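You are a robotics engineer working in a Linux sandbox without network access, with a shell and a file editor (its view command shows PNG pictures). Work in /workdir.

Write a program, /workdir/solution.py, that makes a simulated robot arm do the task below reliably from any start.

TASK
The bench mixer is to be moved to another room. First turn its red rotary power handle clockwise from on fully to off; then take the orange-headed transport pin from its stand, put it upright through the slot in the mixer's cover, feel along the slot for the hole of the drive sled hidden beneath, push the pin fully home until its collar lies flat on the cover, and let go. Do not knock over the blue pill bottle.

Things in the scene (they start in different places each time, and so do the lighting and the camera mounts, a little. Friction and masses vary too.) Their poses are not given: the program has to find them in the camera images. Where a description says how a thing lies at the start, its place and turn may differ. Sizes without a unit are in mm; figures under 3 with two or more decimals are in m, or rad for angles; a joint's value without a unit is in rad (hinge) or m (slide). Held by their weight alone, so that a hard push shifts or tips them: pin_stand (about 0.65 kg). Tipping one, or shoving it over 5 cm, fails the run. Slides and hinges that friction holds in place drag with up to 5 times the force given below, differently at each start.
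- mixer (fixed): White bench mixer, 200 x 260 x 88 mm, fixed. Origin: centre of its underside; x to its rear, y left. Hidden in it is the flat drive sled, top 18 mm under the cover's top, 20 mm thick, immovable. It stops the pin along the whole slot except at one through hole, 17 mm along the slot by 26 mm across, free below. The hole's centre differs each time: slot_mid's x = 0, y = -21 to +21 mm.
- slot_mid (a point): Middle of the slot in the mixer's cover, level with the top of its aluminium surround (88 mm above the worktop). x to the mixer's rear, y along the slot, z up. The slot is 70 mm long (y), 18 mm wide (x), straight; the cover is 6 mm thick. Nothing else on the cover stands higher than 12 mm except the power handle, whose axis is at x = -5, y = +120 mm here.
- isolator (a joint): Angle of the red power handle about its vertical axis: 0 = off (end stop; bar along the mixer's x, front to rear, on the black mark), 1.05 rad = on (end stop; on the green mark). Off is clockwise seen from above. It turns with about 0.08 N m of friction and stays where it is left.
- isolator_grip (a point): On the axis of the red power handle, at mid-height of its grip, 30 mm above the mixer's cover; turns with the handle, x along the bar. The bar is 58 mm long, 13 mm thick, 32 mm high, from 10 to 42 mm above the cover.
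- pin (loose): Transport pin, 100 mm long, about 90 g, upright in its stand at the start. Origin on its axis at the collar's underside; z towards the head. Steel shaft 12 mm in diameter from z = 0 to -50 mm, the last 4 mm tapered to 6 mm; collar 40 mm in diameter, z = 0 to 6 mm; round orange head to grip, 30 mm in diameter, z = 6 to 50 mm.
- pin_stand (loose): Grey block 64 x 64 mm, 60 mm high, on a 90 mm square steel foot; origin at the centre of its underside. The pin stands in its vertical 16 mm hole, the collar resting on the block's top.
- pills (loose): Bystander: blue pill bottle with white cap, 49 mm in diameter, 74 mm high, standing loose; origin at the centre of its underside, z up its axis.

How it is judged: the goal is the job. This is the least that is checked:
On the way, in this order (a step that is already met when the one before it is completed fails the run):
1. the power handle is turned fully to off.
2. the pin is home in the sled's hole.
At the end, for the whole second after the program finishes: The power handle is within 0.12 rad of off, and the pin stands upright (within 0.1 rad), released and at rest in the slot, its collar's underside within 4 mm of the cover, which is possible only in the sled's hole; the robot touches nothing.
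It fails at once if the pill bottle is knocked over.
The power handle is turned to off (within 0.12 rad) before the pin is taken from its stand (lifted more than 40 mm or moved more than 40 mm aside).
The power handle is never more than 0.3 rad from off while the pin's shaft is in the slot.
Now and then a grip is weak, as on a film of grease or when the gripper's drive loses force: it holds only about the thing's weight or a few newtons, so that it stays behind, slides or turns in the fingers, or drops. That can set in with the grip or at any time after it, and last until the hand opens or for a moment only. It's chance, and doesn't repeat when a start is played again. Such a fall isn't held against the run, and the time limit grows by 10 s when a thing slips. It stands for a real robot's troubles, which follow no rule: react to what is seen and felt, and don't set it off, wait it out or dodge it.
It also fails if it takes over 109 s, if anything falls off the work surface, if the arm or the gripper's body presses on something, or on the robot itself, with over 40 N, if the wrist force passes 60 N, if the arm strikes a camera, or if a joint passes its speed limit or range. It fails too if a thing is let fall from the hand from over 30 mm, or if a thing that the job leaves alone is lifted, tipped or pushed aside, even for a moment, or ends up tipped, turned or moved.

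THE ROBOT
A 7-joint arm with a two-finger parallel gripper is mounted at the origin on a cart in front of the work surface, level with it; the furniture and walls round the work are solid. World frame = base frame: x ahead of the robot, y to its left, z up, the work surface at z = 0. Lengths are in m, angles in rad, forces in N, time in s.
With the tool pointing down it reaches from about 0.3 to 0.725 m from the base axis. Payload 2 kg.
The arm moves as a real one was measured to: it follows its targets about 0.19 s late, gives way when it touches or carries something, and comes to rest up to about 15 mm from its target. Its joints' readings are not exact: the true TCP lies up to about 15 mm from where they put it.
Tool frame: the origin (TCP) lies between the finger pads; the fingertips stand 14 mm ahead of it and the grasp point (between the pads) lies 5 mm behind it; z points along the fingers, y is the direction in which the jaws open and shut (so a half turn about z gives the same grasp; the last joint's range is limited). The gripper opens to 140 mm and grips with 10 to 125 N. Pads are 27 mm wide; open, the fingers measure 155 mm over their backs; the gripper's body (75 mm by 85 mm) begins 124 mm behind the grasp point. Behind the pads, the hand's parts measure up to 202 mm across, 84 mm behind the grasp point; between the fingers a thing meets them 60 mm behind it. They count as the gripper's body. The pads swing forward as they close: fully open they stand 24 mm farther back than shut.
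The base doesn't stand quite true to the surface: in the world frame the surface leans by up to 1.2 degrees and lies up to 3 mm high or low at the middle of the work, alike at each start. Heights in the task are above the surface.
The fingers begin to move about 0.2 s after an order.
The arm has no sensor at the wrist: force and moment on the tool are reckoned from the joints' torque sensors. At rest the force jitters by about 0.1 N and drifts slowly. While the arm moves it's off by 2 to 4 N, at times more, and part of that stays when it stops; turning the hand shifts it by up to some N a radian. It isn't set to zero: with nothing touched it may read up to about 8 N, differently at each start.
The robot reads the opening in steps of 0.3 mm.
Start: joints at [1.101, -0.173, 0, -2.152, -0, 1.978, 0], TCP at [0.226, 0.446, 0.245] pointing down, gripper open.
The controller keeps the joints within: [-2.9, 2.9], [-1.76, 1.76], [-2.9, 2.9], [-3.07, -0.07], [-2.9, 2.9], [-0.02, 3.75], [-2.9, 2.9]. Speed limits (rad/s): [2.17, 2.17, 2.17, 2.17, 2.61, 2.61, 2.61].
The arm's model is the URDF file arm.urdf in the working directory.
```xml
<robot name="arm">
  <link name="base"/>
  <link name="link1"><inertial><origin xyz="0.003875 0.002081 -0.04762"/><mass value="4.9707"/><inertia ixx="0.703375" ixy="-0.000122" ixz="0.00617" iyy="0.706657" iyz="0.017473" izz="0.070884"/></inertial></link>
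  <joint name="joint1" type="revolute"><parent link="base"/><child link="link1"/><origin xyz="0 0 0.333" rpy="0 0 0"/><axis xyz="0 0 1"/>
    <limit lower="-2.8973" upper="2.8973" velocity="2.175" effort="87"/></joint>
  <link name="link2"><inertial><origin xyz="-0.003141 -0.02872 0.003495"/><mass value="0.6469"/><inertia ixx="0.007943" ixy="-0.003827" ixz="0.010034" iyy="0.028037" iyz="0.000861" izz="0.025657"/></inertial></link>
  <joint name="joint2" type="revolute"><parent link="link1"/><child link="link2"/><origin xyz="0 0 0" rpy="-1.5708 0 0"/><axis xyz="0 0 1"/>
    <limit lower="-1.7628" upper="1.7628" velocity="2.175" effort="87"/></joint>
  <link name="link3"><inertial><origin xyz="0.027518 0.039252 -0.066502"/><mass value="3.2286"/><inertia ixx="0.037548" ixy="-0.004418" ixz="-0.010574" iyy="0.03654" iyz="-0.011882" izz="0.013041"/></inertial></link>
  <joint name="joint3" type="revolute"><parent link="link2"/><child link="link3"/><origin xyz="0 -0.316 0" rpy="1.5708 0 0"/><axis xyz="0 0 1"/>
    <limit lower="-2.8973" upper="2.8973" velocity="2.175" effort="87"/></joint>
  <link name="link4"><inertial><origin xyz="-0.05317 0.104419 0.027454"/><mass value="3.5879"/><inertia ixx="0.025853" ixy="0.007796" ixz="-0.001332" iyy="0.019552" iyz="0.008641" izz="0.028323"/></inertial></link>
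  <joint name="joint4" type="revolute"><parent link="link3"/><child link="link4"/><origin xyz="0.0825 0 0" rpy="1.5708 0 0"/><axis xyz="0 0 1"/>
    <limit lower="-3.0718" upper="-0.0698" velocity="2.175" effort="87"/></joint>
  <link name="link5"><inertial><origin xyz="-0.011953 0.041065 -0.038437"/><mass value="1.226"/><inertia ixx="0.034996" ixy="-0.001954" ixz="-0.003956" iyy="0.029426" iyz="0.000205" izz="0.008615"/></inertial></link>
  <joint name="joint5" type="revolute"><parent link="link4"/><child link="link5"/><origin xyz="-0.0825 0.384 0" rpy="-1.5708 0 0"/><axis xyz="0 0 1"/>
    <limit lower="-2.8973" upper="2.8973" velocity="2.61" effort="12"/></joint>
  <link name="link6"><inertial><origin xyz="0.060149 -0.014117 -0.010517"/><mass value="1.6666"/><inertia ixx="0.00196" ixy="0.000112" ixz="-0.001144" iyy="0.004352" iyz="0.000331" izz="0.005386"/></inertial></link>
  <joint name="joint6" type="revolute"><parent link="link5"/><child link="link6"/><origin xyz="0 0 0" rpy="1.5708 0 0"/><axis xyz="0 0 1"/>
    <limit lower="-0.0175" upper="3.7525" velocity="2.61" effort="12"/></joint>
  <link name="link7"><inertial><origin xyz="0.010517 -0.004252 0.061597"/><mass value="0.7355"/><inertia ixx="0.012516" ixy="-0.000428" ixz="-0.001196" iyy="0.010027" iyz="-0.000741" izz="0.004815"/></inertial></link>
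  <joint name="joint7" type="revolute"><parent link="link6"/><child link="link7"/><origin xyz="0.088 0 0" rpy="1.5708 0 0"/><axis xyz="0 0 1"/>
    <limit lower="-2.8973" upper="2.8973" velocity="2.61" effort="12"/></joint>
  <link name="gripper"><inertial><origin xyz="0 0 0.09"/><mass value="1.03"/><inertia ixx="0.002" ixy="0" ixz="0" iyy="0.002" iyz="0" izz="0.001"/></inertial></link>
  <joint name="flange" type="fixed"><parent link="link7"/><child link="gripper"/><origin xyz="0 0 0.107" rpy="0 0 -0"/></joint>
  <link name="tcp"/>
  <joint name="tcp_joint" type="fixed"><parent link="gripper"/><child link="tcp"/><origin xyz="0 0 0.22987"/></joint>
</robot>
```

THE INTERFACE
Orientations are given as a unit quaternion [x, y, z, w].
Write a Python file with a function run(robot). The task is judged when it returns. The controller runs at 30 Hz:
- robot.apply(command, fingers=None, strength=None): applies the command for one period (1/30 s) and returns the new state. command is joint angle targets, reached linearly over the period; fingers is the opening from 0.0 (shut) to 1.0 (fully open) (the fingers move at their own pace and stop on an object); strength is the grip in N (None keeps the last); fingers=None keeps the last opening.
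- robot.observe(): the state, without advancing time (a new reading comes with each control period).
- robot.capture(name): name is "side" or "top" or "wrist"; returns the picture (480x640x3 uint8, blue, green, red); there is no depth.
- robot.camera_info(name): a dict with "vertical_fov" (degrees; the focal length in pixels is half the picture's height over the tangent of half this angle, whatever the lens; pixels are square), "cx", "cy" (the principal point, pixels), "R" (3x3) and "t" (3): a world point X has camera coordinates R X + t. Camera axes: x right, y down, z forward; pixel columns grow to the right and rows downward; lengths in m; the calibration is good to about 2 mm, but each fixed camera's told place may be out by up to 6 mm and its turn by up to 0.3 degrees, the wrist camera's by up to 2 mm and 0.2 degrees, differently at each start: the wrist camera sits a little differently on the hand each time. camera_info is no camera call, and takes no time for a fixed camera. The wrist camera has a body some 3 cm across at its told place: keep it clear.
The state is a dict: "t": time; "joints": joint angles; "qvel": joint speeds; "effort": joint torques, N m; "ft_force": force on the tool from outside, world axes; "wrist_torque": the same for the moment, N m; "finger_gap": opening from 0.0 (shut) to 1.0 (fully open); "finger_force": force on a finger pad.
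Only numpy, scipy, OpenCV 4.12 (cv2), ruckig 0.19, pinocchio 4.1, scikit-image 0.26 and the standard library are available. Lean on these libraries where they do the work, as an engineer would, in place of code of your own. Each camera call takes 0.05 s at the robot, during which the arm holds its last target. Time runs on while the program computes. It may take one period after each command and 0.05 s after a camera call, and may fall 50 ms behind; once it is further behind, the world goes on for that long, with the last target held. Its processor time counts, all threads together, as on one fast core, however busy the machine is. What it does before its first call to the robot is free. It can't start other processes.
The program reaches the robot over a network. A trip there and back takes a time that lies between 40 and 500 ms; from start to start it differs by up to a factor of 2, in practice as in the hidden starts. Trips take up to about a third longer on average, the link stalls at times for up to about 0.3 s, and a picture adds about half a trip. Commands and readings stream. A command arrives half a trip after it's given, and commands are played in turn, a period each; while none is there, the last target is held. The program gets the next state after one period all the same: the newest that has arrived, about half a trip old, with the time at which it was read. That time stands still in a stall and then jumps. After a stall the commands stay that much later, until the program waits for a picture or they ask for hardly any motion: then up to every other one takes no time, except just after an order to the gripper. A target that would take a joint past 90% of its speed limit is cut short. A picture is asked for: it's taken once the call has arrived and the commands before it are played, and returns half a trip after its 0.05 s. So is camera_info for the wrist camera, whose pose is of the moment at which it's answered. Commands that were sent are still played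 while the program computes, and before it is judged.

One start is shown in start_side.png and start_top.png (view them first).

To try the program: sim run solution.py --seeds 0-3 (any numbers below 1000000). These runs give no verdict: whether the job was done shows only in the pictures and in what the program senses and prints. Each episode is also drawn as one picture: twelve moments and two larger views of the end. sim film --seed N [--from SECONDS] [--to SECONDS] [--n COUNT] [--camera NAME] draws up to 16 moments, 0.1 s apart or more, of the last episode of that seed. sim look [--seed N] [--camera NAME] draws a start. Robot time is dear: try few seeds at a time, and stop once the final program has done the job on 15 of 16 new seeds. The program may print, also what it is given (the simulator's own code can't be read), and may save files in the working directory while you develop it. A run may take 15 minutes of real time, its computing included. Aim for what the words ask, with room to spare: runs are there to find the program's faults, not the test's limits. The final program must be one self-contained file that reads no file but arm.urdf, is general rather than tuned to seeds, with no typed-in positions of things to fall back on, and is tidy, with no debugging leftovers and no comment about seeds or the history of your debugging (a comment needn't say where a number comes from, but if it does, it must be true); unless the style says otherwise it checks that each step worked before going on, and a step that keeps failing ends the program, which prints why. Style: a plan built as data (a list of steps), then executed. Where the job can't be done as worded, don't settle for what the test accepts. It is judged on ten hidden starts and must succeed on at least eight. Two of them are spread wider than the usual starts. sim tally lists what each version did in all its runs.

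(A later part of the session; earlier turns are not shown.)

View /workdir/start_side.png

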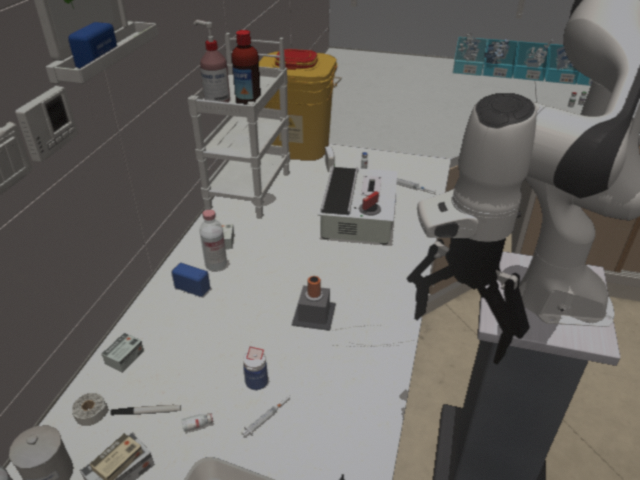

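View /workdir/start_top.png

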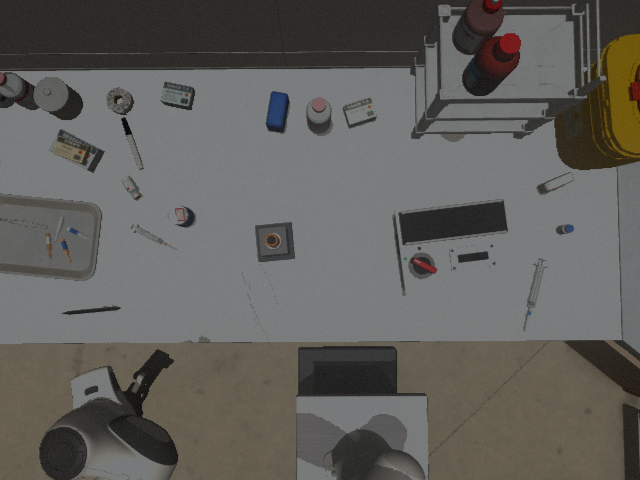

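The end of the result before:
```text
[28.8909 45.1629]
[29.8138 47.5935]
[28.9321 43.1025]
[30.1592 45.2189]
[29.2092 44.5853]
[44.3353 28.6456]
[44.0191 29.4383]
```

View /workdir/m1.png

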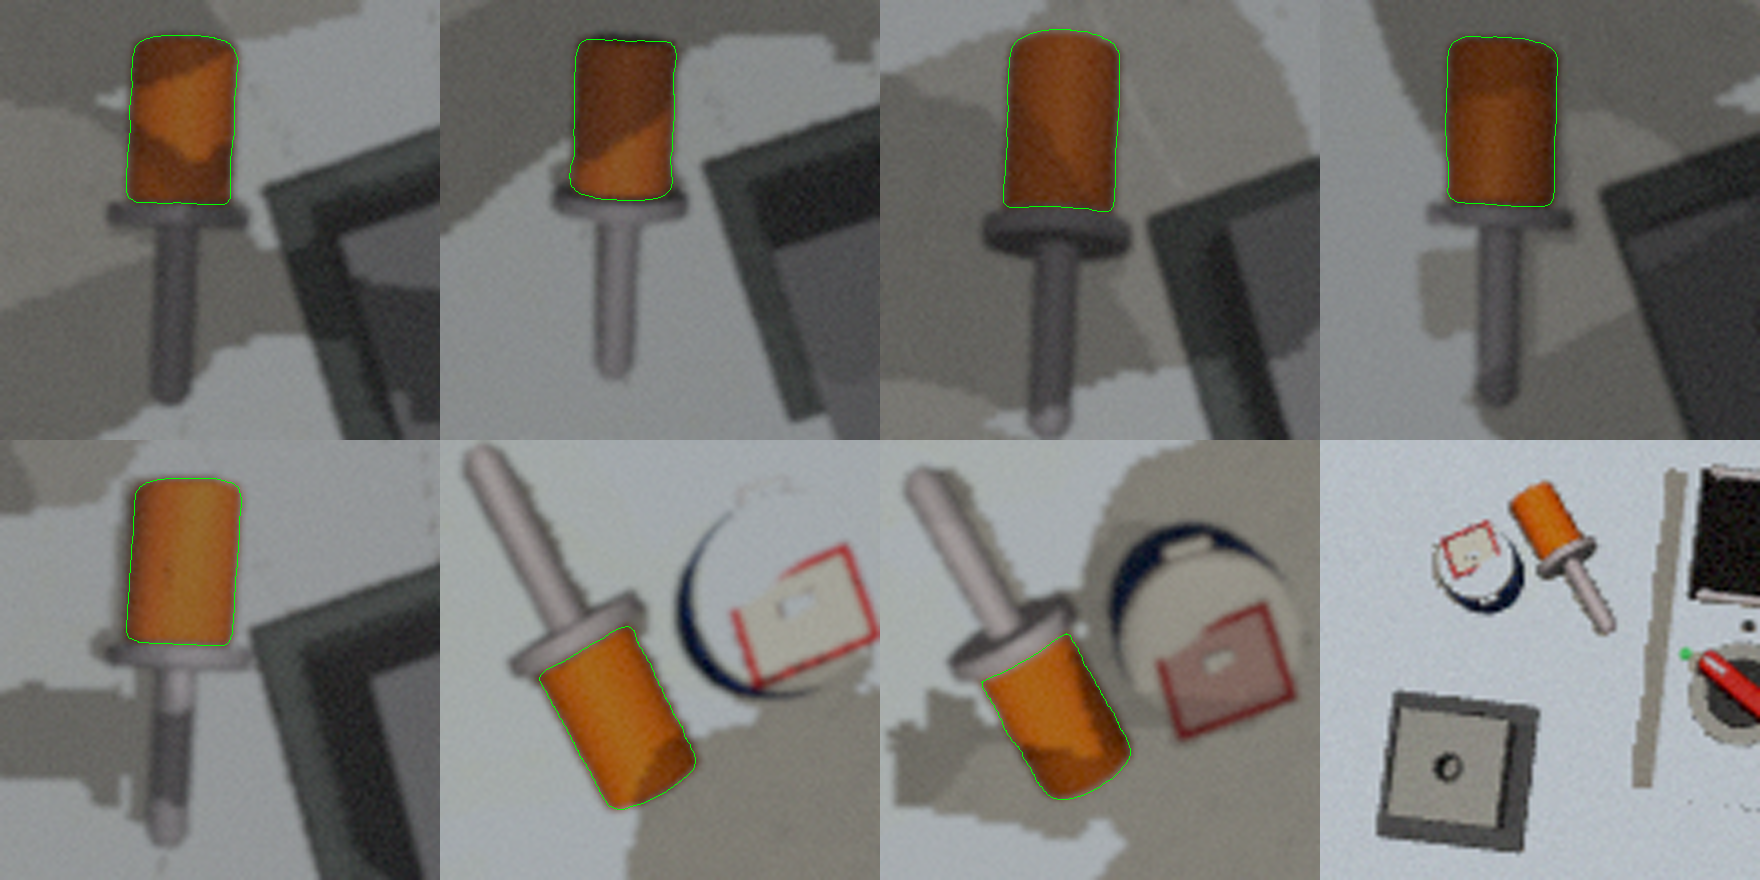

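```bash
cd /workdir; cat > dev/t8.py <<'E'
exec(open('dev/t5.py').read().split('def mis')[0])
def head(r,c0,c1):return np.vstack([circle(r-c0,.006),circle(r,.006+c0),circle(r,.05-c1),circle(r-c1,.05)])
def mis(w):
    r,c0,c1,rc,zc,b,bc,tilt=w[:8]*[1,1,1,1,1,1000,1000,10];o=[]
    for i,((v,p,a),e) in enumerate(zip(items,E)):
        F=pin.SE3(align(Z,a),p+np.r_[w[8+2*i:10+2*i],0])
        o+= [extent(v.project(place(F,head(r,c0,c1))))-b-e[0],extent(v.project(place(F,circle(rc,zc))))-bc-e[1]]
    return np.concatenate(o+[[(r-.015)*1e4,(zc-.0505)*1000,tilt]])
r=least_squares(mis,np.r_[.015,.002,.002,.01,.05,0,0,0,np.zeros(2*len(items))],x_scale=.001);print(r.x[:8]*1000,rms(r.fun))
n=0
for i in range(len(items)):print(np.round(r.fun[n:n+48:4],1));n+=96
E
python3 dev/t8.py
```

```text
[14.9795  5.4844  1.2768 10.0172 50.5125  0.2706  0.9089 -0.    ] 0.26618421790766084
[-0.4 -0.3  0.2  0.5  0.1 -0.3 -0.5  0.1  0.1  0.2  0.2  0. ]
[-0.2 -0.  -0.   0.2  0.3 -0.7 -0.6 -0.4  0.3  0.8 -0.1 -0.2]
[ 0.3 -0.1  0.3  0.4  0.2 -0.   0.1  0.3  0.   0.4  1.   0.9]
[-0.1  0.2 -0.3 -0.1 -0.2  0.3 -0.4 -0.1  0.  -0.3 -0.1 -0.2]
[-0.8 -0.5  0.1  1.   0.  -0.1 -0.3  0.3  0.4  0.5  0.3  0. ]
[-0.7 -0.1  0.2  0.6  0.6 -0.1 -0.4  0.2  0.2  0.6  0.3  0.1]
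[-0.  -0.3 -0.3 -0.3 -0.1 -0.2 -0.  -0.3 -0.  -0.3 -0.1 -0. ]
[ 0.  -0.  -0.1 -0.1  0.1  0.3 -0.  -0.1 -0.3 -0.1 -0.2  0. ]
[ 0.7 -0.  -0.4 -0.7 -0.2 -0.2  0.7  0.  -0.1 -0.2 -0.2 -0.1]
[ 0.8 -0.2 -0.1 -0.6 -0.3 -0.1  0.5  0.  -0.  -0.2 -0.2 -0.2]
[ 0.8 -0.1  0.3  0.   0.4 -0.3  0.4  0.1 -0.1 -0.4 -0.4 -0.2]
```

```bash
cd /workdir; cp solution.py dev/v1.py; python3 - <<'E'
s=open('solution.py').read()
def rep(a,b):
    global s
    assert s.count(a)==1,a
    s=s.replace(a,b)
def between(a,b,new):
    global s
    i=s.index(a);j=s.index(b,i) if b else len(s);s=s[:i]+new+s[j:]

between('# The mixer, in the frame','class Failed','''# The mixer, in the frame of the slot's middle.
COVER_HEIGHT = 0.088
SLED_DEPTH = 0.018
HOLE_RANGE = 0.021
HANDLE_AXIS = np.array([-0.005, 0.120, 0.0])
HANDLE_ON = 1.05
HANDLE_BAR = np.array(list(itertools.product(       # corners as they show in a picture
    (-0.028, 0.028), (-0.0055, 0.0055), (0.011, 0.042))))
COVER_DOTS = np.array(                              # the surround's screws; the off and on marks
    [[x, y, 0.0] for x in (-0.020, 0.020) for y in (-0.046, 0.046)]
    + [HANDLE_AXIS + [0.040 * np.cos(a), 0.040 * np.sin(a), -0.0015] for a in (0.0, HANDLE_ON)])
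MIXER_BOXES = np.array([                            # body, tray and handle: two corners each
    [[-0.070, -0.095, -COVER_HEIGHT], [0.130, 0.165, 0.0]],
    [[0.046, -0.088, 0.0], [0.130, 0.158, 0.012]],
    [[-0.036, 0.105, 0.0], [0.026, 0.135, 0.042]]])

# The pin, in its own frame: z runs from the collar's underside towards the head.
TIP = -0.050 * Z
GRIP = 0.032 * Z
HEAD_CENTRE = 0.028 * Z
PIN_WEIGHT = 0.9
LYING_SLOPE = -0.11                     # of the axis, when it rests on its collar and head
LYING_HEIGHT = 0.0172                   # of the head's centre then
STAND_HEIGHT = 0.060

PIN_STRENGTH = 80.0
TRAVEL_HEIGHT = 0.18                    # of the empty hand
CARRY_HEIGHT = 0.067                    # of the pin's tip over the cover: clears the handle


''')
rep('''def grid(xs, ys):
    return np.array([[x, y, 0.0] for x in xs for y in ys])
''','''def direction(azimuth, elevation):
    return np.r_[np.cos(elevation) * np.array([np.cos(azimuth), np.sin(azimuth)]), np.sin(elevation)]


def pin_frame(head_centre, axis):
    return pin.SE3(align(Z, axis), head_centre - HEAD_CENTRE[2] * axis)


def grid(xs, ys):
    """Points in the plane z = 0, one row for each x."""
    return np.stack(np.meshgrid(xs, ys, [0.0], indexing="ij"), -1)[:, :, 0]
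''')
rep('''# -------------------------------------------------------------------------------------- vision
''','''def box_distance(points, box):
    """Signed distance of the points from a box given by two corners."""
    outside = np.maximum(box[0] - points, points - box[1])
    return np.linalg.norm(np.maximum(outside, 0), axis=1) + np.minimum(outside.max(1), 0)


def post_distance(points, foot, radius, height):
    """Signed distance of the points from an upright cylinder."""
    return np.maximum(np.linalg.norm(points[:, :2] - foot[:2], axis=1) - radius,
                      points[:, 2] - foot[2] - height)


def hand_balls(opening):
    """Fingers, gripper, camera and wrist as balls in the tool's frame: centres and radii."""
    finger = [(-0.009, 0.004, 0.009, 0.004), (0.009, 0.004, 0.009, 0.004), (0, 0.002, -0.010, 0.012),
              (0, 0.010, -0.040, 0.016), (0, 0.022, -0.065, 0.020), (0, 0.020, -0.095, 0.024)]
    balls = np.array([(x, side * (opening / 2 + y), z, r) for x, y, z, r in finger for side in (-1, 1)]
                     + [(0, 0, -0.14, 0.05), (0, 0, -0.19, 0.05), (-0.08, 0, -0.21, 0.04),
                        (0, 0, -0.26, 0.06), (0, 0, -0.34, 0.09)])
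    return balls[:, :3], balls[:, 3]


# -------------------------------------------------------------------------------------- vision
''')
rep('''        self.image = image
''','''        self.image = image
        self.grey = cv2.GaussianBlur(image.mean(2, dtype=np.float32), (0, 0), 0.8)
''')
rep('''    def patches(self, colour):''','''    def brightness(self, points):
        """The grey level at each of a two-dimensional array of points."""
        return cv2.remap(self.grey, self.project(points).astype(np.float32), None, cv2.INTER_LINEAR,
                         borderMode=cv2.BORDER_REPLICATE)

    def patches(self, colour):''')
rep("hsv[..., 1] > 120","hsv[..., 1] > 110")
between('''
    def dark_dots(self):''','DIRECTIONS =','''

RED, ORANGE, BLUE = (-7, 5), (6, 20), (100, 125)
''')
between('''    grey = cv2.GaussianBlur(view.image.mean(2, dtype=np.float32), (0, 0), 1.0)''','    best, best_contrast','')
rep('''            dark = (brightness(frame, slot) + brightness(frame, tray)) / 2
            contrast = 1 - dark / brightness(frame, cover)
''','''            dark1, dark2, light = (view.brightness(place(frame, p)).mean() for p in (slot, tray, cover))
            contrast = 1 - (dark1 + dark2) / (2 * light + 1)
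''')
rep('''def fit_mixer(view, guess, least_dots):
    """The slot frame from the dots on the cover, or None if too few of them are seen."""
    dots = view.dark_dots()
    seen = place(guess.inverse(), view.on_level(dots, guess.translation[2])) @ [1, 1j, 0]
''','''def dark_dots(view, frame):
    """Small round dark spots on and round the cover, as points in the frame's plane."""
    step, corner = 0.0008, np.array([-0.075, -0.10])
    plane = grid(np.arange(corner[0], 0.09, step), np.arange(corner[1], 0.21, step))
    grey = view.brightness(place(frame, plane))
    around = cv2.morphologyEx(grey, cv2.MORPH_CLOSE, cv2.getStructuringElement(cv2.MORPH_ELLIPSE, (15, 15)))
    dots = []
    for share in (0.6, 0.78):
        mask = (grey < share * around) & (around - grey > 12)
        _, _, stats, centres = cv2.connectedComponentsWithStats(mask.astype(np.uint8))
        width, height, area = stats[:, 2:].T
        dots.append(centres[(area >= 10) & (area <= 120) & (area > 0.55 * np.maximum(width, height) ** 2)])
    dots = np.vstack(dots)[:, ::-1] * step + corner
    return np.c_[dots, np.zeros(len(dots))]


def fit_mixer(view, guess):
    """The slot frame from the dots on the cover, or None if too few of them are seen."""
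    dots = dark_dots(view, guess)
    seen = dots @ [1, 1j, 0]            # as complex numbers, where a product turns and scales
''')
rep('''    if len(matches) < least_dots:
        return None
    points, pixels = COVER_DOTS[[m[0] for m in matches]], dots[[m[1] for m in matches]]
''','''    if len(matches) < 4:
        return None
    points = COVER_DOTS[[m[0] for m in matches]]
    pixels = view.project(place(guess, dots[[m[1] for m in matches]]))
''')
rep("frame(v).rotation[:2, 2] / 0.02]","frame(v).rotation[:2, 2] / 0.015]")
between("# The pin's orange head and its dark","# ----------------------------------------------------------------------------------------- arm",'''# The pin's orange head and its dark cap, as they show in a picture.
HEAD = np.vstack([circle(0.013, 0.006), circle(0.0148, 0.0115), circle(0.0148, 0.0488), circle(0.012, 0.05)])
CAP = circle(0.010, 0.0505)
CAP_BLUR = 0.9                          # pixels that the cap loses to the orange round it


def head_outlines(views, near):
    """(view, shape, extent) for the head, and for its cap where that shows; empty if unseen."""
    parts = []
    for view in views:
        patch = patch_near(view, ORANGE, near, 0.06)
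        if patch is None or len(patch) < 200:
            return []
        edges = view.outlines(patch)
        parts.append((view, HEAD, extent(edges[0])))
        if len(edges) > 1 and len(edges[1]) > 0.2 * len(edges[0]):
            parts.append((view, CAP, extent(edges[1]) + CAP_BLUR))
    return parts


def fit_pin(parts, guesses, tilt_doubt):
    """The pin's frame that best explains the outlines, or None if none does."""
    def frame(v, guess):
        return pin_frame(guess.act(HEAD_CENTRE) + v[:3], guess.rotation @ pin.exp3(np.r_[v[3:], 0.0])[:, 2])

    def misfit(v, guess):
        pose = frame(v, guess)
        return np.concatenate([extent(view.project(place(pose, shape))) - seen for view, shape, seen in parts]
                              + [v[3:] / tilt_doubt])

    if not parts:
        return None
    fit, guess = min(((least_squares(misfit, np.zeros(5), x_scale=[0.003] * 3 + [0.1] * 2, ftol=1e-4,
                                     max_nfev=30, args=(guess,)), guess) for guess in guesses),
                     key=lambda pair: pair[0].cost)
    return frame(fit.x, guess) if rms(fit.fun) < 1.8 else None


def shaft_evidence(view, frame):
    """How strongly the picture shows the two edges of a shaft where the pin's frame has them."""
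    axis = frame.rotation[:, 2]
    across = unit(np.cross(axis, frame.translation - view.pose.translation))
    along = frame.translation - np.linspace(0.008, 0.042, 18)[:, None, None] * axis
    grey = view.brightness(along + np.linspace(-0.011, 0.011, 23)[:, None] * across)
    edges = np.median(np.abs(np.gradient(np.log(grey + 5), axis=1)), axis=0)
    return min(edges[2:9].max(), edges[14:21].max())


def fit_fallen_pin(views, near):
    """The frame of a pin that stands, leans or lies any way round, or None."""
    axes = [Z] + [direction(a, e) for a in np.arange(6) * np.pi / 3 for e in (0.0, 0.8)]
    frame = fit_pin(head_outlines(views, near), [pin_frame(near, axis) for axis in axes], 2.0)
    if frame is None:
        return None
    centre, axis = frame.act(HEAD_CENTRE), frame.rotation[:, 2]
    if abs(axis[2]) > 0.3:
        return pin_frame(centre, axis * np.sign(axis[2]))
    azimuth = np.arctan2(axis[1], axis[0])
    return max((pin_frame(centre, direction(a, LYING_SLOPE)) for a in (azimuth, azimuth + np.pi)),
               key=lambda f: sum(shaft_evidence(view, f) for view in views))


def spot_bottles(view, z):
    """Feet of blue bottles on the surface at height z; the camera sees their near sides."""
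    feet = []
    for patch in view.patches(BLUE):
        side = view.on_level(patch, z + 0.025)
        if np.ptp(side[:, :2], axis=0).max() > 0.025:
            away = side.mean(0)[:2] - view.pose.translation[:2]
            feet.append(np.r_[side.mean(0)[:2] + 0.012 * unit(away), z])
    return feet


''')
rep('''    def stiffness(self):''','''    def postures(self, pose):
        """Joint angles for the pose, one for each way round of the last joint."""
        bearing = np.arctan2(pose.translation[1], pose.translation[0])
        found = (self.inverse(pose, np.array([bearing, 0.2, 0, -2.1, 0, 2.3, q7])) for q7 in (-1.6, 1.6))
        return [q for q in found if q is not None and q[5] > 1.1 and abs(q[6]) < 2.7]

    def stiffness(self):''')
rep('''    def rest(self):
        """Wait until all commands are played and the arm stands still."""
        self.hold(0.3)
        self.robot.camera_info("wrist")     # answered only after the commands before it
        for _ in range(30):
            self.tick(self.q)
            if np.abs(self.state["qvel"]).max() < 0.012:
                break
''','''    def swing(self, goal, floor):
        """Move in joint space to the posture `goal`, lifted to keep the tool above `floor`."""
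        start = self.q
        length = max(np.abs(goal - start).max(), 1e-3)
        for s in self.progress(1.0 / length, 1.5 / length):
            q = start + s * (goal - start)
            pose = self.forward(q)
            if pose.translation[2] < floor:
                lifted = self.inverse(at_height(pose, floor), q)
                q = q if lifted is None else lifted
            self.glide(q)

    def rest(self):
        """Wait until all commands are played and the arm and the fingers stand still."""
        self.hold(0.3)
        self.robot.camera_info("wrist")     # answered only after the commands before it
        for _ in range(30):
            gap = self.gap()
            self.hold(2 * DT)
            if np.abs(self.state["qvel"]).max() < 0.012 and abs(self.gap() - gap) < 0.001:
                break
''')
rep('''            self.target = pose
            parts = int(np.abs(q - self.q).max() / (1.5 * DT)) + 1
            for part in np.linspace(self.q, q, parts + 1)[1:]:
                self.tick(part)
''','''            self.glide(q)
''')
rep('''    def hold(self, seconds):''','''    def glide(self, q):
        """Go on to q in one period, or in more if a joint would be too fast."""
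        periods = int(np.abs(q - self.q).max() / (1.4 * DT)) + 1
        for part in np.linspace(self.q, q, periods + 1)[1:]:
            self.tick(part)
        self.target = self.forward(q)

    def hold(self, seconds):''')
rep('''        if self.target.translation[2] < height - 0.005:
            self.move(at_height(self.target, height))
        self.move(at_height(goal, max(height, goal.translation[2])))
        if goal.translation[2] < height:
            self.move(goal, 0.2)
''','''        if self.target.translation[2] < height - 0.005:
            self.move(at_height(self.target, height))
        above = at_height(goal, max(height, goal.translation[2]))
        if posture is None:
            self.move(above)
        else:
            self.swing(self.inverse(above, posture), min(height, self.target.translation[2]))
        if goal.translation[2] < height:
            self.move(goal, 0.2)
''')
rep('''    def travel(self, goal, height):
        """Go to the goal by way of the given height."""''','''    def travel(self, goal, height, posture=None):
        """Go to the goal by way of the given height, changing to the posture if one is given."""''')
rep("            before = self.pose()\n","")
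rep('''    def overview(self, name="top"):
        view = View(self.robot.capture(name), self.robot.camera_info(name))''','''    def overview(self):
        view = View(self.robot.capture("top"), self.robot.camera_info("top"))''')
rep("        self.target = self.pose()\n","        self.start, self.target = self.q, self.pose()\n")
rep("from typing import Callable, Optional","from typing import Callable, Optional")

between('class Job:',None,'''class Job:
    """The steps of the job and what is known about the scene."""

    def __init__(self, robot):
        self.arm = Arm(robot)
        self.mixer = None               # frame of the slot's middle
        self.handle = None              # angle from off
        self.stand = None               # centre of the stand's underside
        self.bottles = []
        self.pin = None                 # frame of the pin while it is not held
        self.held = None                # frame of the pin in the tool's frame
        self.carriage = DOWN            # the tool's turn in the mixer's frame with the pin upright
        self.regrips = 0
        self.entry_offsets = itertools.cycle((0.0, 0.005, -0.005))
        self.sweep_presses = itertools.chain((0.010, 0.010), itertools.repeat(0.016))

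    def say(self, text):
        print(f"{self.arm.state['t']:5.1f} s  {text}")

    def over_mixer(self, point, yaw=0.0):
        return self.mixer * pin.SE3(turn(Z, yaw) @ DOWN, np.asarray(point, float))

    def go(self, pose, height=TRAVEL_HEIGHT):
        """Travel to the pose: straight if the hand is turned much like it already."""
        arm = self.arm
        if np.linalg.norm(pin.log3(pose.rotation @ arm.target.rotation.T)) < 1.9 and all(
                p.rotation[2, 2] < -0.97 for p in (pose, arm.target)):
            arm.travel(pose, height)
            return
        postures = arm.postures(at_height(pose, max(height, pose.translation[2])))
        if not postures:
            raise Failed("the arm cannot reach there")
        arm.travel(pose, height, min(postures, key=lambda q: np.abs(q - arm.q).max()))

    def clearance(self, pose, opening):
        """The least distance between the hand at this pose and the things round it."""
        centres, radii = hand_balls(opening)
        centres = place(pose, centres)
        on_mixer = place(self.mixer.inverse(), centres)
        distances = [box_distance(on_mixer, box) for box in MIXER_BOXES]
        distances += [post_distance(centres, self.stand, 0.045, STAND_HEIGHT),
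                      post_distance(centres, self.stand, 0.060, 0.006), centres[:, 2] - self.stand[2]]
        distances += [post_distance(centres, foot, 0.030, 0.080) for foot in self.bottles]
        return (np.array(distances) - radii).min()

    def workable(self, pose):
        """Whether the arm can take the pose with its wrist over the work."""
        wrist = pose.act(-0.34 * Z)
        return np.hypot(*wrist[:2]) < 0.76 and bool(self.arm.postures(pose))

    # The handle.

    def survey(self):
        view = self.arm.overview()
        self.mixer = spot_mixer(view)
        head = spot_pin(view, STAND_HEIGHT + 0.04)
        if self.mixer is None or head is None:
            raise Failed("the top camera does not show both the mixer and the pin")
        self.stand = np.r_[head[:2], 0.0]

    def view_mixer(self):
        """Measure the slot's frame and the handle's angle from close above."""
        self.arm.opening = FULL_OPENING
        self.go(self.over_mixer([0.035, 0.06, 0.095]))
        view = self.arm.look()
        mixer = fit_mixer(view, self.mixer)
        handle = None if mixer is None else fit_handle(view, mixer)
        if handle is None:
            self.arm.move(shifted(self.arm.target, 0.03 * Z))
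            raise Failed("the wrist camera does not show the slot and the handle")
        self.mixer, self.handle = mixer, handle
        self.say(f"the handle is at {handle:.2f} rad")

    def turn_handle(self):
        arm = self.arm
        grip = HANDLE_AXIS + 0.033 * Z
        arm.opening = 0.05
        arm.move(self.over_mixer(grip + 0.04 * Z, self.handle))
        arm.settle(0.004)
        arm.move(self.over_mixer(grip, self.handle), 0.1)
        arm.rest()
        astride = np.linalg.norm(arm.pose().translation - arm.target.translation) < 0.010
        if astride:
            arm.fingers(0.0, 40.0)
        gripped = astride and 0.007 < arm.gap() < 0.022
        if gripped:
            arm.move(self.over_mixer(grip, -0.08), 0.2)
            arm.rest()
            arm.relax()
        arm.fingers(0.05)
        arm.move(shifted(arm.target, 0.045 * Z), 0.2)
        if not gripped:
            raise Failed("the fingers missed the handle", "look at the mixer")

    def check_off(self):
        self.view_mixer()
        if abs(self.handle) > 0.06:
            raise Failed("the handle is not at off", "turn the handle off")

    # Getting hold of the pin.

    def view_stand(self):
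        """Measure the pin where it stands in its stand."""
        arm = self.arm
        arm.opening = 0.08
        guess = pin.SE3(np.eye(3), self.stand + STAND_HEIGHT * Z)
        rotation = align(self.mixer.rotation[:, 2], Z) @ self.mixer.rotation @ DOWN
        self.go(pin.SE3(rotation, guess.act(0.10 * Z) + 0.01 * rotation[:, 0]))
        self.pin = fit_pin(head_outlines([arm.look()], guess.act(HEAD_CENTRE)), [guess], 0.02)
        if self.pin is None:
            raise Failed("the pin is not seen in its stand", "search for the pin")
        self.stand = self.pin.translation - STAND_HEIGHT * Z

    def search_pin(self):
        """Find the pin wherever it has fallen, and measure it from two sides."""
        arm = self.arm
        arm.load = 0.0
        arm.fingers(0.07)
        arm.move(at_height(arm.target, max(arm.target.translation[2], 0.22)))
        arm.opening = FULL_OPENING
        view = arm.overview()
        if spot_pin(view, LYING_HEIGHT) is None:
            arm.swing(arm.start, 0.22)
            arm.rest()
            view = arm.overview()
        head = spot_pin(view, COVER_HEIGHT + LYING_HEIGHT)
        if head is None:
            raise Failed("the top camera does not show the pin")
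        on_mixer = box_distance(place(self.mixer.inverse(), [head]), MIXER_BOXES[0])[0] < 0.025
        surface = self.mixer.translation[2] if on_mixer else self.stand[2]
        head = spot_pin(view, surface + LYING_HEIGHT)
        if head is None:
            raise Failed("the top camera does not show the pin")
        rotation = turn(Z, np.arctan2(head[1], head[0])) @ DOWN
        views = []
        for side in (-0.04, 0.04):
            spot = np.r_[head[:2], max(surface + 0.11, TRAVEL_HEIGHT)] + rotation @ [0.035, side, 0.0]
            self.go(pin.SE3(rotation, spot))
            views.append(arm.look())
        self.pin = fit_fallen_pin(views, head)
        if self.pin is None:
            raise Failed("the wrist camera does not show how the pin lies")
        self.bottles = [foot for view in views for foot in spot_bottles(view, self.stand[2])]
        rise = surface + LYING_HEIGHT - self.pin.act(HEAD_CENTRE)[2]
        if self.pin.rotation[2, 2] < 0 and abs(rise) < 0.006:
            self.pin = shifted(self.pin, rise * Z)
        self.say(f"the pin is at {np.round(self.pin.translation, 3)}, "
                 f"its axis {np.round(self.pin.rotation[:, 2], 2)}")
        return "check the result" if self.is_home(self.pin) else None

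    def plan_carriage(self, held):
        """The tool's turn over the slot for a pin held like this, or None if none will do."""
        upright = align(DOWN @ held.rotation[:, 2], Z) @ DOWN
        if upright[2, 2] < -0.95:
            return upright
        for yaw in np.radians([90, -90, 60, -60, 120, -120, 30, -30, 150, -150, 0, 180]):
            carriage = turn(Z, yaw) @ upright
            poses = [self.tip_pose([0, y, z], held, carriage)
                     for y in (-0.03, 0.03) for z in (TIP[2], CARRY_HEIGHT)]
            if all(self.clearance(p, 0.05) > 0.005 and self.workable(p) for p in poses):
                return carriage
        return None

    def plan_grasp(self):
        """A tool pose on the pin's head, with the opening for it and the carriage to follow."""
        axis, point = self.pin.rotation[:, 2], self.pin.act(GRIP)
        lean = angle_between(axis, Z)
        if lean < 0.15:
            rotation = align(self.mixer.rotation[:, 2], axis) @ self.mixer.rotation @ DOWN
            return pin.SE3(rotation, point), 0.07, DOWN
        # The hand takes part of a fallen pin's lean now, and the rest when it holds it upright.
        jaws, opening = unit(np.cross(Z, axis)), 0.046
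        for share, side in itertools.product((0.47, 0.38, 0.3), (1, -1)):
            approach = -turn(jaws, share * lean) @ Z
            rotation = np.c_[np.cross(side * jaws, approach), side * jaws, approach]
            for rise in (0.0, 0.004, 0.008):
                grasp = pin.SE3(rotation, point + rise * Z)
                way = [shifted(grasp, -back * approach) for back in (0.0, 0.02, 0.04, 0.06)]
                if all(self.clearance(p, opening) > 0.003 for p in way) and all(
                        self.workable(p) for p in (grasp, at_height(way[-1], 0.22))):
                    carriage = self.plan_carriage(grasp.inverse() * self.pin)
                    if carriage is not None:
                        return grasp, opening, carriage
                    break
        raise Failed("there is no safe way to grip the pin where it lies", "search for the pin")

    def take_pin(self):
        arm = self.arm
        grasp, arm.opening, self.carriage = self.plan_grasp()
        ready = shifted(grasp, -0.045 * grasp.rotation[:, 2])
        if np.linalg.norm(ready.translation - arm.target.translation) < 0.05:
            arm.move(ready, 0.2)
        else:
            self.go(ready)
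            arm.settle()
        arm.move(grasp, 0.1)
        arm.settle(0.002)
        arm.fingers(0.0, PIN_STRENGTH)
        if self.holding() and arm.state["finger_force"] < 0.6 * PIN_STRENGTH:
            self.say("the grip feels weak: gripping again")
            arm.fingers(0.042)
            arm.fingers(0.0)
        self.held = arm.pose().inverse() * self.pin
        arm.relax()
        arm.load = PIN_WEIGHT
        axis = self.pin.rotation[:, 2]
        arm.move(shifted(arm.target, 0.06 * axis if axis[2] > 0.3 else 0.03 * Z), 0.1)
        self.view_grip()

    def holding(self):
        return self.arm.gap() > 0.018

    def view_grip(self):
        """Measure how the pin sits in the fingers now; returns the picture."""
        view = self.arm.look()
        if not self.holding():
            raise Failed("the pin is not in the fingers", "search for the pin")
        tool = self.arm.pose()
        parts = head_outlines([view], (tool * self.held).act(HEAD_CENTRE))
        found = fit_pin(parts, [tool * self.held], 0.05) or fit_pin(parts, [tool * self.held], 1.0)
        if found is not None:
            self.held = tool.inverse() * found
        return view

    # Putting it in.

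    def tip(self):
        """Where the held pin's tip is in the slot's frame."""
        return self.mixer.actInv((self.arm.pose() * self.held).act(TIP))

    def tip_pose(self, point, held, carriage):
        """The tool pose that holds the pin upright with its tip at a point of the slot's frame."""
        rotation = align(carriage @ held.rotation[:, 2], Z) @ carriage
        return self.mixer * pin.SE3(rotation, np.asarray(point) - rotation @ held.act(TIP))

    def tip_at(self, *point):
        return self.tip_pose(point, self.held, self.carriage)

    def carry_pin(self):
        """Bring the pin to where the camera sees both it and the slot, and measure both."""
        aside = 0.04 * unit(self.carriage[:2, 0])
        self.go(self.tip_at(*aside, 0.045), self.tip_at(0, 0, CARRY_HEIGHT).translation[2])
        self.mixer = fit_mixer(self.view_grip(), self.mixer) or self.mixer

    def enter_slot(self):
        arm = self.arm
        x, y = next(self.entry_offsets), 0.002 - HOLE_RANGE
        arm.move(self.tip_at(x, y, 0.02), 0.15)
        arm.move(self.tip_at(x, y, 0.007), 0.08)
        arm.settle()
        arm.move(self.tip_at(x, y, -0.014), 0.04)
        arm.rest()
        if self.tip()[2] > -0.008 or not self.holding():
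            arm.move(self.tip_at(x, y, 0.02), 0.08)
            self.view_grip()
            raise Failed("the pin stopped on the cover")

    def feel_for_hole(self):
        """Press the tip lightly on the sled and slide it along until it sinks."""
        arm = self.arm
        depth = -SLED_DEPTH - next(self.sweep_presses)
        start = self.tip()[1]
        arm.move(self.tip_at(0, start, depth), 0.04)
        arm.rest()
        level = self.tip()[2]
        if level < depth + 0.004:
            return

        def sank():
            return self.tip()[2] < level - 0.0035

        for end in np.array([1, -1]) * (HOLE_RANGE + 0.012):
            if arm.move(self.tip_at(0, end, depth), 0.012, until=sank):
                return
            arm.rest()
            if sank():
                return
        self.view_grip()
        raise Failed("no hole was felt along the slot")

    def push_home(self):
        arm = self.arm
        y = self.tip()[1]
        arm.move(self.tip_at(0, y, -SLED_DEPTH - 0.020), 0.05)
        arm.rest()
        if self.tip()[2] < -SLED_DEPTH - 0.010:
            arm.move(self.tip_at(0, self.tip()[1], TIP[2] - 0.012), 0.04)
        self.view_grip()
        self.say(f"the tip is {-1000 * self.tip()[2]:.0f} mm down, at y = {1000 * self.tip()[1]:.0f} mm")
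        if self.tip()[2] > -SLED_DEPTH - 0.015:
            raise Failed("the pin is still on the sled", "feel for the hole")
        if self.tip()[2] > TIP[2] + 0.006:
            raise Failed("the pin is not fully home")

    def let_go(self):
        arm = self.arm
        arm.relax()
        arm.load = 0.0
        arm.fingers(0.05)
        arm.move(shifted(arm.target, -0.07 * arm.target.rotation[:, 2]), 0.15)

    def is_home(self, frame):
        seat = self.mixer.inverse() * frame
        return seat.rotation[2, 2] > np.cos(0.15) and np.all(np.abs(seat.translation) < [0.012, 0.035, 0.010])

    def check_result(self):
        arm = self.arm
        arm.opening = 0.10
        self.go(self.over_mixer([0.035, 0.02, 0.11]))
        view = arm.look()
        self.mixer = fit_mixer(view, self.mixer) or self.mixer
        self.pin = fit_pin(head_outlines([view], self.mixer.act(HEAD_CENTRE)), [self.mixer], 0.1)
        if self.pin is None or not self.is_home(self.pin):
            raise Failed("the pin is not seen at home", "search for the pin")
        height = self.mixer.actInv(self.pin.translation)[2]
        self.say(f"the collar is seen {1000 * height:.0f} mm above the cover")
        handle = fit_handle(view, self.mixer)
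        if handle is not None and abs(handle) > 0.1:
            self.handle = handle
            self.turn_handle()
            raise Failed("the handle had moved from off")


@dataclass
class Step:
    """An action, which raises Failed if it did not work and may return the step to go to."""

    name: str
    action: Callable[[Job], Optional[str]]
    tries: int = 3
    then: Optional[str] = None          # the next step, if not the one below


PLAN = [
    Step("survey the bench", Job.survey),
    Step("look at the mixer", Job.view_mixer),
    Step("turn the handle off", Job.turn_handle),
    Step("check that it is off", Job.check_off, tries=4),
    Step("look at the stand", Job.view_stand, then="take the pin"),
    Step("search for the pin", Job.search_pin),
    Step("take the pin", Job.take_pin, tries=4),
    Step("carry it to the slot", Job.carry_pin),
    Step("enter the slot", Job.enter_slot, tries=4),
    Step("feel for the hole", Job.feel_for_hole),
    Step("push the pin home", Job.push_home, tries=5),
    Step("let go", Job.let_go),
    Step("check the result", Job.check_result),
]


def run(robot):
    job = Job(robot)
    names = [step.name for step in PLAN]
    failures = dict.fromkeys(names, 0)
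    index = 0
    while index < len(PLAN):
        step = PLAN[index]
        job.say(step.name)
        try:
            following = step.action(job) or step.then
        except Failed as failure:
            job.say(f"failed: {failure}")
            failures[step.name] += 1
            if failures[step.name] >= step.tries:
                job.say(f"giving up: '{step.name}' keeps failing")
                return
            following = failure.resume or step.name
        index = index + 1 if following is None else names.index(following)
    job.say("done")
''')
rep("        self.regrips = 0\n","")
open('solution.py','w').write(s)
E
cat > dev/t9.py <<'E'
from load import *
for tag in ['8793','6434','6420','dropA','dropB']:
    D=load(tag);M=spot_mixer(D['V'][0]);print(tag,M.translation,spot_pin(D['V'][0],.1))
    for k,v in enumerate(D['V']):
        if D['pics'][k][0]=='wrist':
            t=time.time();f=fit_mixer(v,M)
            if f:print(' ',k,len(dark_dots(v,M)),f.translation,pin.rpy.matrixToRpy(f.rotation),fit_handle(v,f),round(time.time()-t,3))
for tag,ks,h in [('dropA',[(7,10),(7,11),(10,11),(7,8),(8,9)],[.4546,.2149,.02]),('dropB',[(7,9)],[.6644,.2174,.02])]:
    D=load(tag)
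    for k in ks:
        vs=[D['V'][i] for i in k];t=time.time();f=fit_fallen_pin(vs,np.array(h));t=time.time()-t
        g=f and pin_frame(f.act(HEAD_CENTRE),f.rotation[:,2]*[-1,-1,1])
        print(k,f and (f.act(HEAD_CENTRE),f.rotation[:,2],[(round(float(shaft_evidence(v,f)),3),round(float(shaft_evidence(v,g)),3)) for v in vs]),t,[spot_bottles(v,.005) for v in vs])
exec(open('dev/t5.py').read().split('def mis')[0])
for v,p,a in items:
    f=fit_pin(head_outlines([v],p+.03*a),[pin.SE3(align(Z,a),p)],.03);print((f.translation-p)*1000,f.rotation[:,2]-a)
E
python3 dev/t9.py
```

```text
8793 [ 0.4942 -0.1523  0.088 ] [0.5829 0.3035 0.1   ]
  1 11 [ 0.5077 -0.1704  0.0969] [-0.0164 -0.0017  0.2527] 1.0189469049057318 0.029
  2 10 [ 0.508  -0.1705  0.0968] [-0.0207 -0.0018  0.2519] -0.013413895583016347 0.024
  5 9 [ 0.5073 -0.1726  0.0955] [-0.0184 -0.0003  0.2528] -0.015705050715149244 0.023
  6 10 [ 0.5067 -0.1715  0.095 ] [-0.0159  0.0006  0.2547] -0.01018341725653149 0.025
  7 8 [ 0.5067 -0.1715  0.0947] [-0.0136  0.0008  0.2547] -0.011561226805359398 0.025
  8 10 [ 0.5066 -0.1715  0.095 ] [-0.0145  0.0087  0.2534] -0.007012167392803678 0.025
6434 [ 0.5844 -0.298   0.088 ] [0.5874 0.267  0.1   ]
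  1 11 [ 0.5887 -0.3061  0.0978] [-0.0134  0.0063  0.0319] 0.9024173454673514 0.023
  2 14 [ 0.589  -0.306   0.0974] [-0.0204 -0.0015  0.0317] -0.007095417739008701 0.022
  5 12 [ 0.5886 -0.3067  0.0938] [-0.0211  0.0027  0.03  ] -0.004268858706989898 0.022
  6 12 [ 0.5878 -0.3057  0.0953] [-0.009   0.0186  0.0365] -0.003686586596282863 0.022
  7 17 [ 0.5885 -0.3074  0.0961] [-0.023  -0.0079  0.0317] -0.00819331243431742 0.022
6420 [ 0.5161 -0.2509  0.088 ] [0.5251 0.3698 0.1   ]
  1 12 [ 0.5214 -0.2634  0.0976] [-0.0156 -0.0036 -0.3067] 0.9081845272813418 0.022
dropA [ 0.5859 -0.0229  0.088 ] [0.5015 0.2956 0.1   ]
  1 11 [ 0.6045 -0.0326  0.0945] [-0.0023 -0.0068 -0.2679] 1.0203882312163717 0.023
  7 11 [ 0.6035 -0.0288  0.0963] [ 0.0024 -0.0212 -0.2642] None 0.027
  9 12 [ 0.6038 -0.0297  0.0951] [-0.0067 -0.0138 -0.2684] None 0.026
  11 14 [ 0.6043 -0.0306  0.096 ] [-0.0016 -0.0119 -0.2652] 0.9992030710723119 0.022
dropB [ 0.5411 -0.0179  0.088 ] [0.5148 0.2752 0.1   ]
  1 11 [ 0.5524 -0.0243  0.0946] [-0.0067 -0.0022 -0.147 ] 0.9899481373259494 0.021
  9 9 [ 0.5501 -0.0213  0.0929] [-0.0068 -0.0113 -0.1489] 0.9723916174460736 0.022
(7, 10) (array([0.4767, 0.211 , 0.0143]), array([-0.9929,  0.0463, -0.1098]), [(0.097, 0.005), (0.104, 0.004)]) 0.10005545616149902 [[], []]
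(7, 11) (array([0.4773, 0.2113, 0.0125]), array([-0.9928,  0.0475, -0.1098]), [(0.1, 0.005), (0.091, 0.002)]) 0.10391926765441895 [[], []]
(10, 11) (array([0.4768, 0.211 , 0.0143]), array([-0.9929,  0.0449, -0.1098]), [(0.106, 0.004), (0.09, 0.002)]) 0.09756350517272949 [[], []]
(7, 8) (array([0.4773, 0.2116, 0.0207]), array([-0.993 ,  0.0445, -0.1098]), [(0.099, 0.005), (0.101, 0.004)]) 0.12462997436523438 [[], []]
(8, 9) (array([0.4752, 0.2115, 0.0287]), array([ 0.7073, -0.0282,  0.7064]), [(0.004, 0.017), (0.013, 0.101)]) 0.09420609474182129 [[], [array([0.8577, 0.194 , 0.005 ])]]
(7, 9) (array([0.6807, 0.2116, 0.0172]), array([ 0.8699,  0.4809, -0.1098]), [(0.112, 0.003), (0.073, 0.002)]) 0.09352993965148926 [[array([0.874 , 0.1893, 0.005 ])], [array([0.8656, 0.1901, 0.005 ])]]
[ 1.6648  1.4314 -0.1481] [-0.0061  0.0012 -0.    ]
[ 2.3233  0.1195 -0.9973] [-0.0113  0.0169 -0.0002]
[ 1.5867  0.3664 -2.1615] [-0.0167  0.0152 -0.0003]
[ 0.6131  0.184  -1.0755] [ 0.0039 -0.0046 -0.    ]
[ 0.6738  1.6431 -0.1567] [-0.0109 -0.0002 -0.0001]
[-0.1245  1.9016  0.4027] [-0.0113  0.0012 -0.0001]
[1.886  1.3435 1.8926] [-0.0025  0.004  -0.    ]
[0.214  1.9158 0.0271] [ 0.0044  0.0045 -0.    ]
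[-0.4626 -0.0279  0.6542] [-0.0018  0.0004  0.    ]
[-0.454  0.046  0.55 ] [-0.0013 -0.0001 -0.    ]
[-0.6048  0.1279 -0.1208] [ 0.0075 -0.0009  0.0001]
```

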